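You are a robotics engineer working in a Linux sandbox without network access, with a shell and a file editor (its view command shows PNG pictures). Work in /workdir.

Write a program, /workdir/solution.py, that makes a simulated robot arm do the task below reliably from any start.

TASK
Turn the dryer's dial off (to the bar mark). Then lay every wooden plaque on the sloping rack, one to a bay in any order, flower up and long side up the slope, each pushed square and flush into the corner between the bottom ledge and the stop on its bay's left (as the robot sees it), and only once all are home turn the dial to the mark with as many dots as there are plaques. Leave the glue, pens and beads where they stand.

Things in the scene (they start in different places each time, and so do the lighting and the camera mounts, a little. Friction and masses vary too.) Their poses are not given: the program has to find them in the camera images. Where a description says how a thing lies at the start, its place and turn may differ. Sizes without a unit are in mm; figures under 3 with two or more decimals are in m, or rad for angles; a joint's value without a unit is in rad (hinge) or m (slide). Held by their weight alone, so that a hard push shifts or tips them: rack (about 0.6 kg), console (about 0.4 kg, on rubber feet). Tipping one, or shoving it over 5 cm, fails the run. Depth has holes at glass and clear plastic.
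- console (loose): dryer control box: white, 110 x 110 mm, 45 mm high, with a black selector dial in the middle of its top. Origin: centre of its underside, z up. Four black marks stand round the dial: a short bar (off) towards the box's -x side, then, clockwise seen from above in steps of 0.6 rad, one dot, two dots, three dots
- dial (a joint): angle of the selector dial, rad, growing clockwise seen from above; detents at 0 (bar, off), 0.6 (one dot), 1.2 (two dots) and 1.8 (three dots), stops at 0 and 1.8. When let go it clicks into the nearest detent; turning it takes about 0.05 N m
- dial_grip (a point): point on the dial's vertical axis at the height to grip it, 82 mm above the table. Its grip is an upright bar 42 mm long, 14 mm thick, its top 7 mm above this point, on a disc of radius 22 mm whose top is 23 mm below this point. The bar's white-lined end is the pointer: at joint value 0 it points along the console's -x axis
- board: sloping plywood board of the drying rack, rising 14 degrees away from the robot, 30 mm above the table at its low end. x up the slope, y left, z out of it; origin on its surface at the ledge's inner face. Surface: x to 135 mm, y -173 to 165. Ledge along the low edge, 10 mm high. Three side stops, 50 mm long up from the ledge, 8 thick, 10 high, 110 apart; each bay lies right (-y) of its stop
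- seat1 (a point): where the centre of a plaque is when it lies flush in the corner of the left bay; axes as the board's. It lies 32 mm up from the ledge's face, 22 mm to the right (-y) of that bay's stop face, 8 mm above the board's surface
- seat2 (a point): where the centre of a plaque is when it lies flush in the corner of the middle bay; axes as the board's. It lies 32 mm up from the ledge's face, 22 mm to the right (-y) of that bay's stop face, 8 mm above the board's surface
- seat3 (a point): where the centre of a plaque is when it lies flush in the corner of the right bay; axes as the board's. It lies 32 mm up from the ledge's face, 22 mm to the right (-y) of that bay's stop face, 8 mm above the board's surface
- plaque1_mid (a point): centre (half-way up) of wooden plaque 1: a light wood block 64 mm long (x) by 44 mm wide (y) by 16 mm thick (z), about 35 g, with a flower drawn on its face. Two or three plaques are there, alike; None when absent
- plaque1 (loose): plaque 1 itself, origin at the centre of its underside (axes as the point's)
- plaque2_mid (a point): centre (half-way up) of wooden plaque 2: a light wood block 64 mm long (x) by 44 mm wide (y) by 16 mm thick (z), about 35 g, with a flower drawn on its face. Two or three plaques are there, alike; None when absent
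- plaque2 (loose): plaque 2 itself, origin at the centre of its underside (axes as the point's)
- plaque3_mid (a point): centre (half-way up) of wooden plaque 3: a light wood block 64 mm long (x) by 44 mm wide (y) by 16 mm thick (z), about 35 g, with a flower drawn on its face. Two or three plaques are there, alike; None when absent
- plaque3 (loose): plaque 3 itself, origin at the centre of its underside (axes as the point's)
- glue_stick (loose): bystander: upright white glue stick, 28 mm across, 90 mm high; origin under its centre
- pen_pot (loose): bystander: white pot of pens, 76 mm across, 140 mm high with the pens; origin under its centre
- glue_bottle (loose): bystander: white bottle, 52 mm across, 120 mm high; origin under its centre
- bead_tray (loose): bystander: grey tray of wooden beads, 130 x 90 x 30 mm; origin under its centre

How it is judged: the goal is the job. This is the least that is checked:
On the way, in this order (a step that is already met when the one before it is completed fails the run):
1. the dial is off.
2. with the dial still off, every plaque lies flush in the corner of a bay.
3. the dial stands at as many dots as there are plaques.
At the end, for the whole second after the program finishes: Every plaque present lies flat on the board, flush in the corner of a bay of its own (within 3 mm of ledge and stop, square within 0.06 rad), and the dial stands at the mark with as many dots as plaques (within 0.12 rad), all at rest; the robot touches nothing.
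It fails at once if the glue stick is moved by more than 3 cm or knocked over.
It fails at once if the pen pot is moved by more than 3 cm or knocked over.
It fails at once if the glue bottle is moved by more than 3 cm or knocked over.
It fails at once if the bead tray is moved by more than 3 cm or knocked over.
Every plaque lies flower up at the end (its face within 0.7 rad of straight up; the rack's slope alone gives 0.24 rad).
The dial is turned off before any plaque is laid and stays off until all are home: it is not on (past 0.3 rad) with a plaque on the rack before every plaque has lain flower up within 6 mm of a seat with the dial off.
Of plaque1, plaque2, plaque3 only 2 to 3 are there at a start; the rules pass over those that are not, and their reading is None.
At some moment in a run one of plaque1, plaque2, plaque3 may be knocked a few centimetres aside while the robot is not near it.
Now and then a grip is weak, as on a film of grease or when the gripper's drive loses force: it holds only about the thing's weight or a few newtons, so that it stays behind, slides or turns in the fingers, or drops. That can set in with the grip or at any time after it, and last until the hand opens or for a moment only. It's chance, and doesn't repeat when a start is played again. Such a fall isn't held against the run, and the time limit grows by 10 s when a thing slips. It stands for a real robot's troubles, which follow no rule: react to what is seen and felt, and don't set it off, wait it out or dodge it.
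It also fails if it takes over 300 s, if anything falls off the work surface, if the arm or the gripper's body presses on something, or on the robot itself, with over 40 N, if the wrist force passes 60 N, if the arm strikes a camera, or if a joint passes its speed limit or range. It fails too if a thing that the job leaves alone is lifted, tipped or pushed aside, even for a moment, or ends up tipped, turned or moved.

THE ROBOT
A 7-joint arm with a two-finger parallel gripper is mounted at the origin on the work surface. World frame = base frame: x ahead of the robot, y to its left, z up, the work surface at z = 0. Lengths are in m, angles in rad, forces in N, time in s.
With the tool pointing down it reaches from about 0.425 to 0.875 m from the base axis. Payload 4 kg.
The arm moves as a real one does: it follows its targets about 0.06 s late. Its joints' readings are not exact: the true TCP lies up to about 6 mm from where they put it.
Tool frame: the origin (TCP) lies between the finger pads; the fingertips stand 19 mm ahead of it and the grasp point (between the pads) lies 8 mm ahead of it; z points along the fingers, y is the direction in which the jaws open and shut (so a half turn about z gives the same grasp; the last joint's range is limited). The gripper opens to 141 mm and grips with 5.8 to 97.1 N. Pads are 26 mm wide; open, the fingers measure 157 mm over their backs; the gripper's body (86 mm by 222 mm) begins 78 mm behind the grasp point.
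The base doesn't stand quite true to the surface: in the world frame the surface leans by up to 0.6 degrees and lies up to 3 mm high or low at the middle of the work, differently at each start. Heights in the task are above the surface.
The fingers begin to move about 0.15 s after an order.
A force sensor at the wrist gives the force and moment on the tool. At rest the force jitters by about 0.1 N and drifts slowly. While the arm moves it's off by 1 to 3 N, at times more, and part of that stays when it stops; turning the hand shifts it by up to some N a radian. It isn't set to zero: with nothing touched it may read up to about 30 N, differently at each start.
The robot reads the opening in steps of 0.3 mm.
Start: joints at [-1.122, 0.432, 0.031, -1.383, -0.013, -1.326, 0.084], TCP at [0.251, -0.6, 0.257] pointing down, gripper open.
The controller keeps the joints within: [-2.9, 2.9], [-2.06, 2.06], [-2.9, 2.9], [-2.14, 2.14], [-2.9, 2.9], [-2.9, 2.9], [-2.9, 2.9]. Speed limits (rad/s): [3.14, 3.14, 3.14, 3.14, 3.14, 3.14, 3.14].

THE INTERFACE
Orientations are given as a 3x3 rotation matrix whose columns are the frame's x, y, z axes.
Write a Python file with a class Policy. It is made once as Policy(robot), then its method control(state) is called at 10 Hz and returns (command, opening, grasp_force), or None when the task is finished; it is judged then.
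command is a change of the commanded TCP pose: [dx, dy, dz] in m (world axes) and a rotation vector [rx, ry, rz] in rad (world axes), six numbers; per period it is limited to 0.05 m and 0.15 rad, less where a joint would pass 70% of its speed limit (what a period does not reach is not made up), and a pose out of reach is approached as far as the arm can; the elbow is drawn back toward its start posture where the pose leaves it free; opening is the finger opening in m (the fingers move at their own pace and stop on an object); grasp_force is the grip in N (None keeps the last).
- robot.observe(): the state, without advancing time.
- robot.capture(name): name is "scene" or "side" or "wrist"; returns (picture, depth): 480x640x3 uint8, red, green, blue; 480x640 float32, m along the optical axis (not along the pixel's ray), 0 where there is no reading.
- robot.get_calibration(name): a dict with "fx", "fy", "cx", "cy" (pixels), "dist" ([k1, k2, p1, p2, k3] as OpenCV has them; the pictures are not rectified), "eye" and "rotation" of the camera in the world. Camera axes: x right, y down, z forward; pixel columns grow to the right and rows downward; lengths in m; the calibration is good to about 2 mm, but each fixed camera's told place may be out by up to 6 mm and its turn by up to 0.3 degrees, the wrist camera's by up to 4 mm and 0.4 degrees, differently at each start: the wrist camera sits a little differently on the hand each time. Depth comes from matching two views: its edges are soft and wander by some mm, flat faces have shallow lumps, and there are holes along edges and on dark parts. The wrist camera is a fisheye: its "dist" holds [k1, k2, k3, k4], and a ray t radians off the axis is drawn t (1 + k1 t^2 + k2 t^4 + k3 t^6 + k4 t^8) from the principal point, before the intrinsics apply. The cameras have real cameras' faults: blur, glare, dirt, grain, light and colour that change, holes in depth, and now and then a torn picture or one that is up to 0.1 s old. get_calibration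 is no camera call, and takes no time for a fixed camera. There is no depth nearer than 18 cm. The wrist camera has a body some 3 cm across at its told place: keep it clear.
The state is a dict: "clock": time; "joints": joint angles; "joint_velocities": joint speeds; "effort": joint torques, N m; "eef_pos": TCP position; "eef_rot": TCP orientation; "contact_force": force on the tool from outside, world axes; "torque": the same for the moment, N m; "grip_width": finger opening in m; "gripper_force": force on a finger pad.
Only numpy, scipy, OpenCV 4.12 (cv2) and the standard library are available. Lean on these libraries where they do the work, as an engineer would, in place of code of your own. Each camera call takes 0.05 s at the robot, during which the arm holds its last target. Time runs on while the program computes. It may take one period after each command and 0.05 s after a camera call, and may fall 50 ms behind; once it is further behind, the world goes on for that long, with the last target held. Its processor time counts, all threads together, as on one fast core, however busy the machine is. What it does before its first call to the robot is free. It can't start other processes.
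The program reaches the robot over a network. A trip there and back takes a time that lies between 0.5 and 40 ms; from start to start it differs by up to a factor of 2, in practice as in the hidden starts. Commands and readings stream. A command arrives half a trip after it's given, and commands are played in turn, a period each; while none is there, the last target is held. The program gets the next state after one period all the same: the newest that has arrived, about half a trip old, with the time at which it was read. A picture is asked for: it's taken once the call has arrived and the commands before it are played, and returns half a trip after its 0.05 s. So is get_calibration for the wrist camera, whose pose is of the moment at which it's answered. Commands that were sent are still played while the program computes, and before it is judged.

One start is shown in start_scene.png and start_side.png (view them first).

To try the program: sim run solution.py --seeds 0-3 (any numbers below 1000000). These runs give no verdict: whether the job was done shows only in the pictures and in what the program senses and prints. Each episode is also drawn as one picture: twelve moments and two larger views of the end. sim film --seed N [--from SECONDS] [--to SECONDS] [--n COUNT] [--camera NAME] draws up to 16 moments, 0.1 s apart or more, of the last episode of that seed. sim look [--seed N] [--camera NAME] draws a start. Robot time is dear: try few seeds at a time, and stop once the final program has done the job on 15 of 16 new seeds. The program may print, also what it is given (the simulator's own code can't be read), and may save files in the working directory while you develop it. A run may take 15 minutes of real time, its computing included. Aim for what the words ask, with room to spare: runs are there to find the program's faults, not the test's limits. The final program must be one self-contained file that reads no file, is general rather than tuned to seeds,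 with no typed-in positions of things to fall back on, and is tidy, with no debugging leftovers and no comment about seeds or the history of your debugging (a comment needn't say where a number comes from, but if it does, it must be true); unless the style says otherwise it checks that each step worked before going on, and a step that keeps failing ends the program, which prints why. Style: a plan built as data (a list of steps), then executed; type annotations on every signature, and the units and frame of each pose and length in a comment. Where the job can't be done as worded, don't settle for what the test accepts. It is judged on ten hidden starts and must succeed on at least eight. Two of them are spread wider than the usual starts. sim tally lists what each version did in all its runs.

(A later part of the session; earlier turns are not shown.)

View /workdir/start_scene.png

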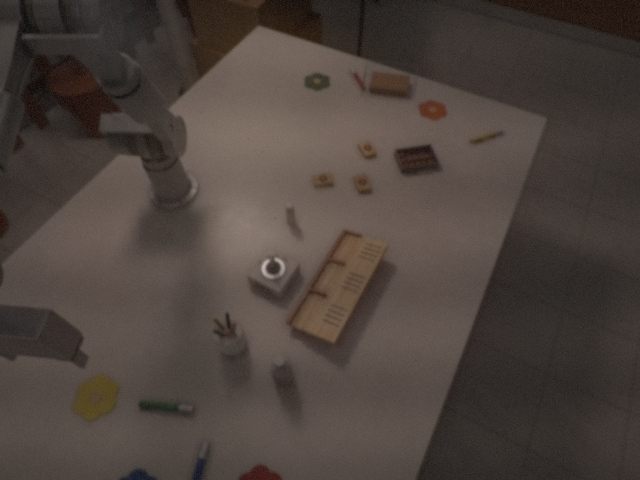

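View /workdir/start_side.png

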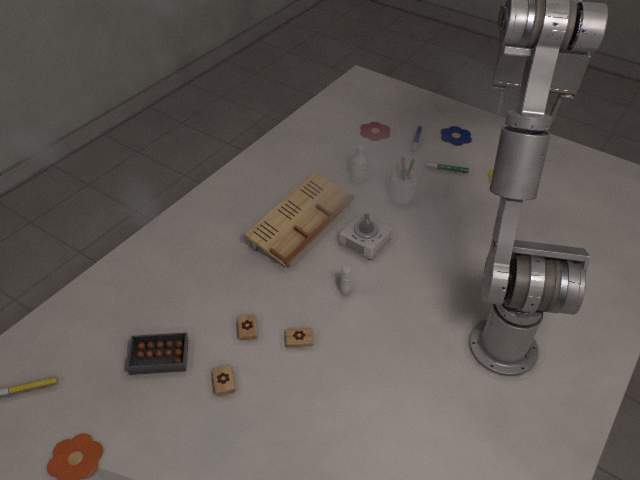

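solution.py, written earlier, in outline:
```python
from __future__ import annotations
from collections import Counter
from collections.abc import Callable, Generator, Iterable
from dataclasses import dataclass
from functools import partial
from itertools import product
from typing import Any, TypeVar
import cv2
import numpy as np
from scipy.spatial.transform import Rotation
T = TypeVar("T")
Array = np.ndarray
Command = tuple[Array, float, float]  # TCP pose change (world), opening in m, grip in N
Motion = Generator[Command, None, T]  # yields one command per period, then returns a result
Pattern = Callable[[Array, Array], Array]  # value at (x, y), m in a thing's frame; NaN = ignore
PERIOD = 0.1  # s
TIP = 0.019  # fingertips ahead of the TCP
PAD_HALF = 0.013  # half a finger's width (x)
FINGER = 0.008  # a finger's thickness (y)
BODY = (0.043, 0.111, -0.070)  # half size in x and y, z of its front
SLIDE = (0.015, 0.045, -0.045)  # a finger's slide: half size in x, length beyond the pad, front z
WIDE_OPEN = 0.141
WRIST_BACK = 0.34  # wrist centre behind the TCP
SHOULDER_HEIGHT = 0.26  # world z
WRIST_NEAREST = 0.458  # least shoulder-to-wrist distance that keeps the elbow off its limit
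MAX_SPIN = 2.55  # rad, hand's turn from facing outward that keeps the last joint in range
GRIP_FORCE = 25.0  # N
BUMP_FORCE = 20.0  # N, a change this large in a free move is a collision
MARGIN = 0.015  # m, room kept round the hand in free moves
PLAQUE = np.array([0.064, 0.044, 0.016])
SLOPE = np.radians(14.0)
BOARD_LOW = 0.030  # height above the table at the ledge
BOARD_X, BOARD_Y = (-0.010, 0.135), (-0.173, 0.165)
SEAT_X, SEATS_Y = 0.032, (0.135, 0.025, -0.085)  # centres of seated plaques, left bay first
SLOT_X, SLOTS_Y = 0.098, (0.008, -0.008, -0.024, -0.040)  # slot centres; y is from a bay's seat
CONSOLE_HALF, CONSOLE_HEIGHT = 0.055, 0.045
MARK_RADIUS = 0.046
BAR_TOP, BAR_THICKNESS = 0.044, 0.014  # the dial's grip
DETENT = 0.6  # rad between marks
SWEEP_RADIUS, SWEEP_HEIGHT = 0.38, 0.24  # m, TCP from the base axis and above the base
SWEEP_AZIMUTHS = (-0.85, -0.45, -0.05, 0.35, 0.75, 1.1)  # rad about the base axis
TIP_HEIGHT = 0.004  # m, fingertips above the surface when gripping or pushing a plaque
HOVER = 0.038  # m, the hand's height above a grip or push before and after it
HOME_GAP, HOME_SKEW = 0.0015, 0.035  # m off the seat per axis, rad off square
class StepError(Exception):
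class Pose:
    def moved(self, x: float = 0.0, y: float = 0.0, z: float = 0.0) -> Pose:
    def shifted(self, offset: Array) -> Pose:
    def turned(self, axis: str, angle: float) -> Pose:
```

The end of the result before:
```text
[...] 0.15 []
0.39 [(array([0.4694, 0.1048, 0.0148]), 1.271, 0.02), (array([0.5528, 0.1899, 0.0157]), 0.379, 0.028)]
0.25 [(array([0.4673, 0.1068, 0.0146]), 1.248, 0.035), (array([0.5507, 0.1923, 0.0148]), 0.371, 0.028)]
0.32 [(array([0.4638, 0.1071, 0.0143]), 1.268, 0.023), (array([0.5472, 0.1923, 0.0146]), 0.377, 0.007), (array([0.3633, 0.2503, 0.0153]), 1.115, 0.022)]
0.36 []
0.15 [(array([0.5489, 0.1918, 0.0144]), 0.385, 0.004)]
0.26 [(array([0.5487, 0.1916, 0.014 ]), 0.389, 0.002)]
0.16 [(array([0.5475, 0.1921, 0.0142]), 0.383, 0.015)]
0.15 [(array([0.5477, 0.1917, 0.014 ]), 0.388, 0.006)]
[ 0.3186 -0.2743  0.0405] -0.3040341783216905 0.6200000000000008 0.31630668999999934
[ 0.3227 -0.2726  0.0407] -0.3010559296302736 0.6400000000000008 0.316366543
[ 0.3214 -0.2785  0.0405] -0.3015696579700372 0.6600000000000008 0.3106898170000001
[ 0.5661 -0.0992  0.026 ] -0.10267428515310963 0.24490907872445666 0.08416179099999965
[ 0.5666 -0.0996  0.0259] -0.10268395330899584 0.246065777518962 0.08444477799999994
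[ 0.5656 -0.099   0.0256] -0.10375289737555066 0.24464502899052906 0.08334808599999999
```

```bash
cd /workdir; cat > tail.py <<'E'

import pickle, os
np.set_printoptions(precision=4,suppress=True,linewidth=150)
_rec=[]
_vi=View.__init__
def _vinit(s,lens,camera,tool,picture,depth):
    _vi(s,lens,camera,tool,picture,depth); _rec.append(dict(K=lens.K,dist=lens.dist,cam=(camera.p,camera.R),tool=(tool.p,tool.R),im=picture,d=depth,t=_P[0].arm.state['clock']))
View.__init__=_vinit
_P=[]
_feel=Arm.feel
def feel(s,d,e,doubt,speed,th):
    p0=s.pose.p; f0=s.force; g=_feel(s,d,e,doubt,speed,th); fs=[]
    try:
        while True:
            yield next(g); fs.append((f0-s.force)@d)
    except StopIteration as x:
        print(f"      feel t={s.state['clock']:.1f} d={d.round(1)} {x.value} err={((s.pose.p-p0)@d-e)*1000:.1f}mm peak={max(fs):.1f} noise={np.ptp(fs[:-5]) if len(fs)>6 else 0:.1f} spin={spin(s.target):.2f}"); return x.value
Arm.feel=feel
_mb=measure_board
def measure_board(v,g):
    b=_mb(v,g); print('      board',b.p,round(b.yaw,4)); return b
_mc=measure_console
def measure_console(v,g):
    b=_mc(v,g); print('      console',b.p,round(b.yaw,4),'r',np.hypot(*b.p[:2]).round(3),'mount',_P[0].mount_error); return b
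_td=Policy.turn_dial
def turn_dial(s,a,b):
    f0=s.arm.force; m=0
    for c in _td(s,a,b):
        yield c; m=max(m,np.linalg.norm(s.arm.force-f0))
    print('      dial force',round(m,1))
Policy.turn_dial=turn_dial
_pt=Policy.plan_transfer
def plan_transfer(s,p,v,b):
    t=_pt(s,p,v,b); print('      transfer',p.p,'w',t.width,'tilt',round(facing(t.pick).tilt,2),round(facing(t.place).tilt,2),'body',[round(body_gap(q,t.width+.014,s.scenery),3) for q in (t.pick,t.place)]); return t
Policy.plan_transfer=plan_transfer
_ctl=Policy.control
def control(s,st):
    if not _P: _P.append(s)
    c=_ctl(s,st)
    if c is None:
        n='d/r_%d.pkl'%int(abs(s.lens.K.sum()*100+s.board.p.sum()*1e4)); pickle.dump(_rec,open(n,'wb')); print(n)
    return c
Policy.control=control
E
cat solution.py tail.py > dev.py; sim run dev.py --seeds 2
```

```text
seed 2: ran (171.62 s, 5.54 s of it while the program computed)
  peaks (forces smoothed over 0.04 s; joint_speed as a share of its limit): {'wrist_N': 13.67, 'joint_speed': 0.43}
  printed:
      12.4 s  3 plaques found
          console [ 0.321  -0.279   0.0408] -0.2991 r 0.425 mount [0. 0. 0.]
          console [ 0.3231 -0.273   0.0408] -0.301 r 0.423 mount [0. 0. 0.]
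          console [ 0.3221 -0.2761  0.041 ] -0.3013 r 0.424 mount [ 0.003  -0.0012  0.    ]
      25.9 s  dial at mark 1 (0.62 rad)
          dial force 12.2
          console [ 0.3218 -0.2758  0.0409] -0.3048 r 0.424 mount [ 0.003  -0.0012  0.    ]
      34.8 s  dial at mark 0 (0.06 rad)
          board [ 0.5692 -0.0988  0.0263] -0.103
          transfer [0.4688 0.107  0.0141] w 0.044 tilt 0.01 0.25 body [0.023, 0.054]
          feel t=45.5 d=[ 0.  0. -1.] True err=-0.8mm peak=5.8 noise=1.0 spin=1.04
          feel t=52.9 d=[ 0.2 -0.  -1. ] True err=0.8mm peak=8.8 noise=1.0 spin=-0.13
          board [ 0.5687 -0.0982  0.0265] -0.1068
      55.8 s  bay 1: 6.7 mm off the ledge, 18.3 mm off the stop, 0.001 rad off square
          feel t=60.3 d=[ 0.2 -0.  -1. ] True err=-0.4mm peak=10.2 noise=1.3 spin=-0.07
          feel t=63.9 d=[0.1 1.  0. ] True err=2.8mm peak=1.3 noise=1.9 spin=-0.12
          feel t=69.5 d=[ 0.2 -0.  -1. ] True err=-0.8mm peak=7.8 noise=1.1 spin=-0.15
          feel t=72.1 d=[-1.   0.1 -0.2] True err=-1.1mm peak=1.4 noise=1.3 spin=-0.15
          board [ 0.5687 -0.0953  0.0263] -0.11
      74.3 s  bay 1: -0.1 mm off the ledge, -0.4 mm off the stop, 0.015 rad off square
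          transfer [0.5243 0.2278 0.0146] w 0.044 tilt 0.01 0.25 body [0.056, 0.054]
          feel t=81.0 d=[-0.  0. -1.] True err=-0.4mm peak=6.5 noise=1.1 spin=-0.03
          feel t=89.2 d=[ 0.2 -0.  -1. ] True err=0.8mm peak=2.5 noise=0.9 spin=0.04
          board [ 0.5699 -0.0958  0.0266] -0.1104
      92.0 s  bay 2: 5.5 mm off the ledge, 16.5 mm off the stop, -0.008 rad off square
          feel t=98.1 d=[ 0.2 -0.  -1. ] True err=0.4mm peak=8.6 noise=0.7 spin=0.10
          feel t=101.5 d=[0.1 1.  0. ] True err=0.6mm peak=1.9 noise=2.7 spin=0.06
          feel t=107.0 d=[ 0.2 -0.  -1. ] True err=0.1mm peak=6.2 noise=1.2 spin=0.01
          feel t=109.5 d=[-1.   0.1 -0.2] True err=-1.4mm peak=1.2 noise=0.6 spin=0.01
          board [ 0.5703 -0.0948  0.0265] -0.1129
     111.7 s  bay 2: -0.1 mm off the ledge, -0.9 mm off the stop, 0.010 rad off square
          transfer [0.3665 0.2498 0.0147] w 0.044 tilt 0.02 0.23 body [0.113, 0.041]
          feel t=119.1 d=[-0. -0. -1.] True err=-1.0mm peak=8.5 noise=0.9 spin=0.53
          feel t=127.4 d=[ 0.2 -0.  -1. ] True err=-0.1mm peak=10.8 noise=0.7 spin=0.22
          board [ 0.5716 -0.0958  0.0265] -0.1082
     129.6 s  bay 3: 6.1 mm off the ledge, 16.5 mm off the stop, -0.014 rad off square
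          feel t=135.9 d=[ 0.2 -0.  -1. ] True err=-0.3mm peak=7.3 noise=1.0 spin=0.28
          feel t=139.8 d=[0.1 1.  0. ] True err=2.4mm peak=1.7 noise=1.3 spin=0.24
          feel t=144.7 d=[ 0.2 -0.  -1. ] True err=-0.2mm peak=5.5 noise=1.5 spin=0.19
          feel t=147.3 d=[-1.   0.1 -0.2] True err=-0.7mm peak=1.7 noise=1.3 spin=0.19
          board [ 0.5721 -0.0934  0.0266] -0.1121
     149.5 s  bay 3: -0.1 mm off the ledge, -1.0 mm off the stop, -0.007 rad off square
          board [ 0.5712 -0.0928  0.0266] -0.1129
          console [ 0.3212 -0.2769  0.0408] -0.3015 r 0.424 mount [ 0.003  -0.0012  0.    ]
     154.7 s  dial at mark 0 (0.04 rad)
          dial force 11.5
          console [ 0.3216 -0.2769  0.041 ] -0.2962 r 0.424 mount [ 0.003  -0.0012  0.    ]
     166.2 s  dial at mark 3 (1.76 rad)
          board [ 0.5711 -0.0929  0.0266] -0.1122
     169.8 s  job done
    d/r_91382.pkl
seed 2 drawn, picture: /workdir/pics/film_3_2.png
1 run
```

View /workdir/pics/film_3_2.png

```bash
cd /workdir; cat > ld.py <<'E'
import pickle,time,numpy as np,cv2,sys
from solution import *
np.set_printoptions(precision=4,suppress=True,linewidth=150)
def load(n):
    R=pickle.load(open(n,'rb')); K=R[0]['K']
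    L=Lens(dict(fx=K[0,0],fy=K[1,1],cx=K[0,2],cy=K[1,2],dist=R[0]['dist']))
    V=[View(L,Pose(*e['cam']),Pose(*e['tool']),e['im'],e['d']) for e in R]
    for v,e in zip(V,R): v.im=e['im']; v.t=e['t']
    return V
def rect(v,fr,hx,hy,st):
    x,y=grid((hx,hy),st); return np.ascontiguousarray(v.sample(v.im,fr,x,y).transpose(1,0,2)[::-1,::-1,::-1])
E
cat > t2.py <<'E'
from ld import *
V=load(sys.argv[1]); tb,bd,co,sc=map_table(V[:6]); out=[]
for v in V[6:]:
    if abs(facing(v.tool).tilt-.24)<.1:
        bd=measure_board(v,bd); P=find_plaques(v,tb,.25)
        print(round(v.t,1),[ (q.p*1000).round(1).tolist()+[round((q.yaw+1.5708)%np.pi-1.5708,3)] for p in P for b in range(3) for q in [p.seen_from(bd.moved(.032,SEATS_Y[b],.016))] if np.linalg.norm(q.p)<.04])
        last=v
cv2.imwrite('m.png',rect(last,bd.moved(.05,0,.016),.085,.185,.00022))
E
python3 t2.py d/r_91382.pkl
```

View /workdir/m.png

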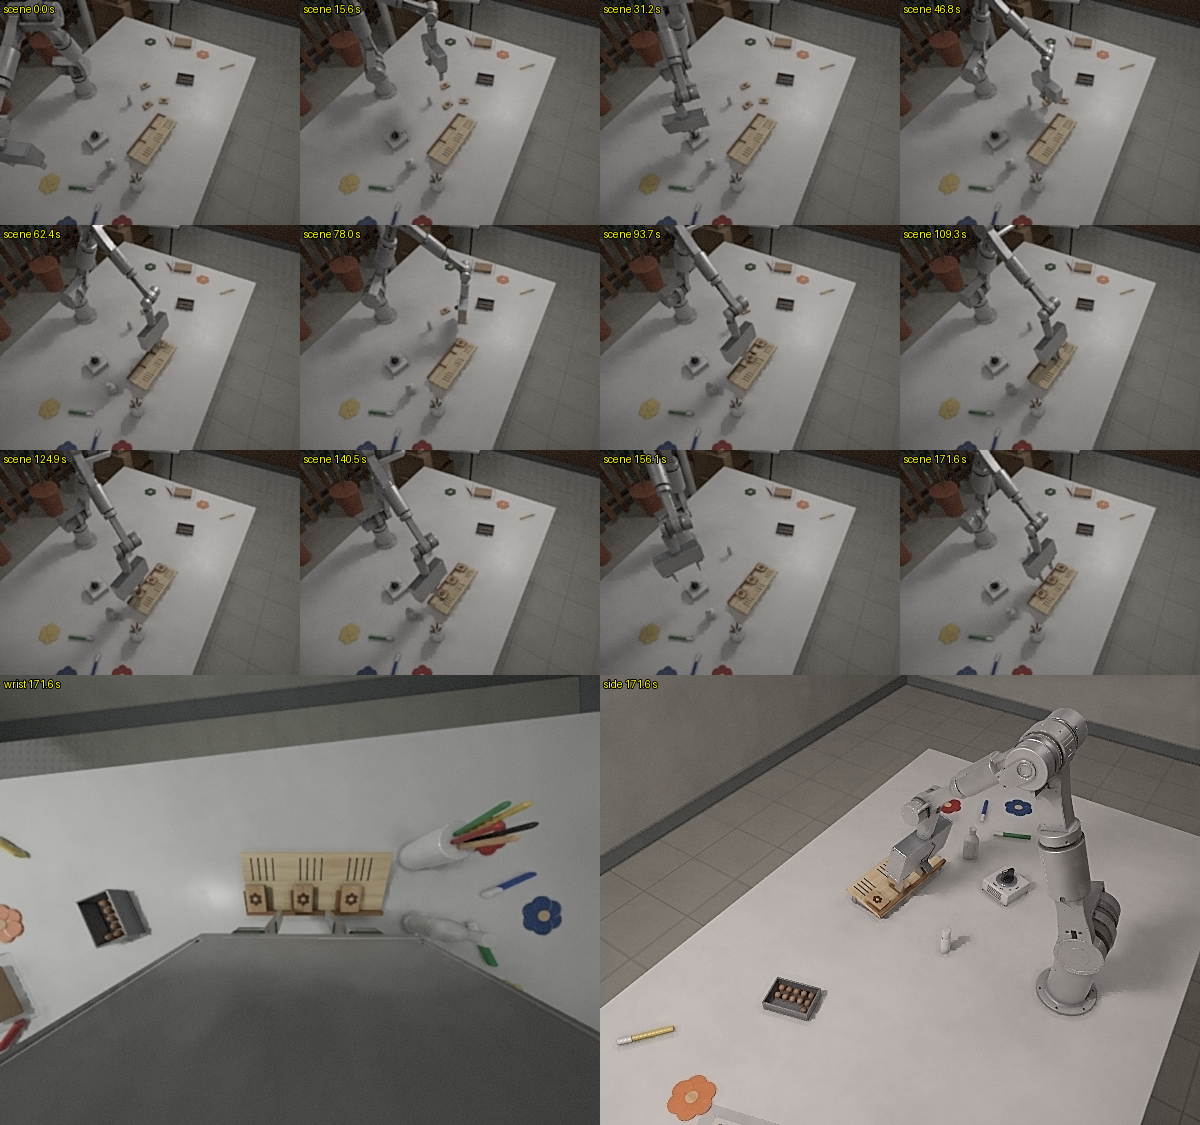

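```text
37.9 []
55.8 [[6.7, -18.3, 0.0, 0.001]]
74.3 [[-0.1, 0.4, 0.0, 0.015]]
92.0 [[5.5, -16.5, -0.0, -0.008], [-0.2, 0.4, 0.0, -0.002]]
111.7 [[-0.1, 0.9, -0.0, 0.01], [-0.1, 0.4, 0.0, -0.0]]
129.6 [[6.1, -16.5, 0.0, -0.014], [0.0, 1.0, -0.1, -0.008], [0.1, 0.4, 0.0, 0.021]]
149.5 [[-0.1, 1.0, -0.0, -0.007], [-0.0, 0.9, -0.1, 0.002], [-0.0, 0.4, 0.0, 0.008]]
151.5 [[0.0, 1.0, 0.1, 0.001], [-0.1, 0.9, -0.1, -0.002], [-0.2, 0.5, 0.0, 0.005]]
169.8 [[-0.1, 1.0, 0.0, 0.005], [-0.0, 0.9, -0.1, 0.008], [-0.0, 0.4, -0.0, -0.002]]
```

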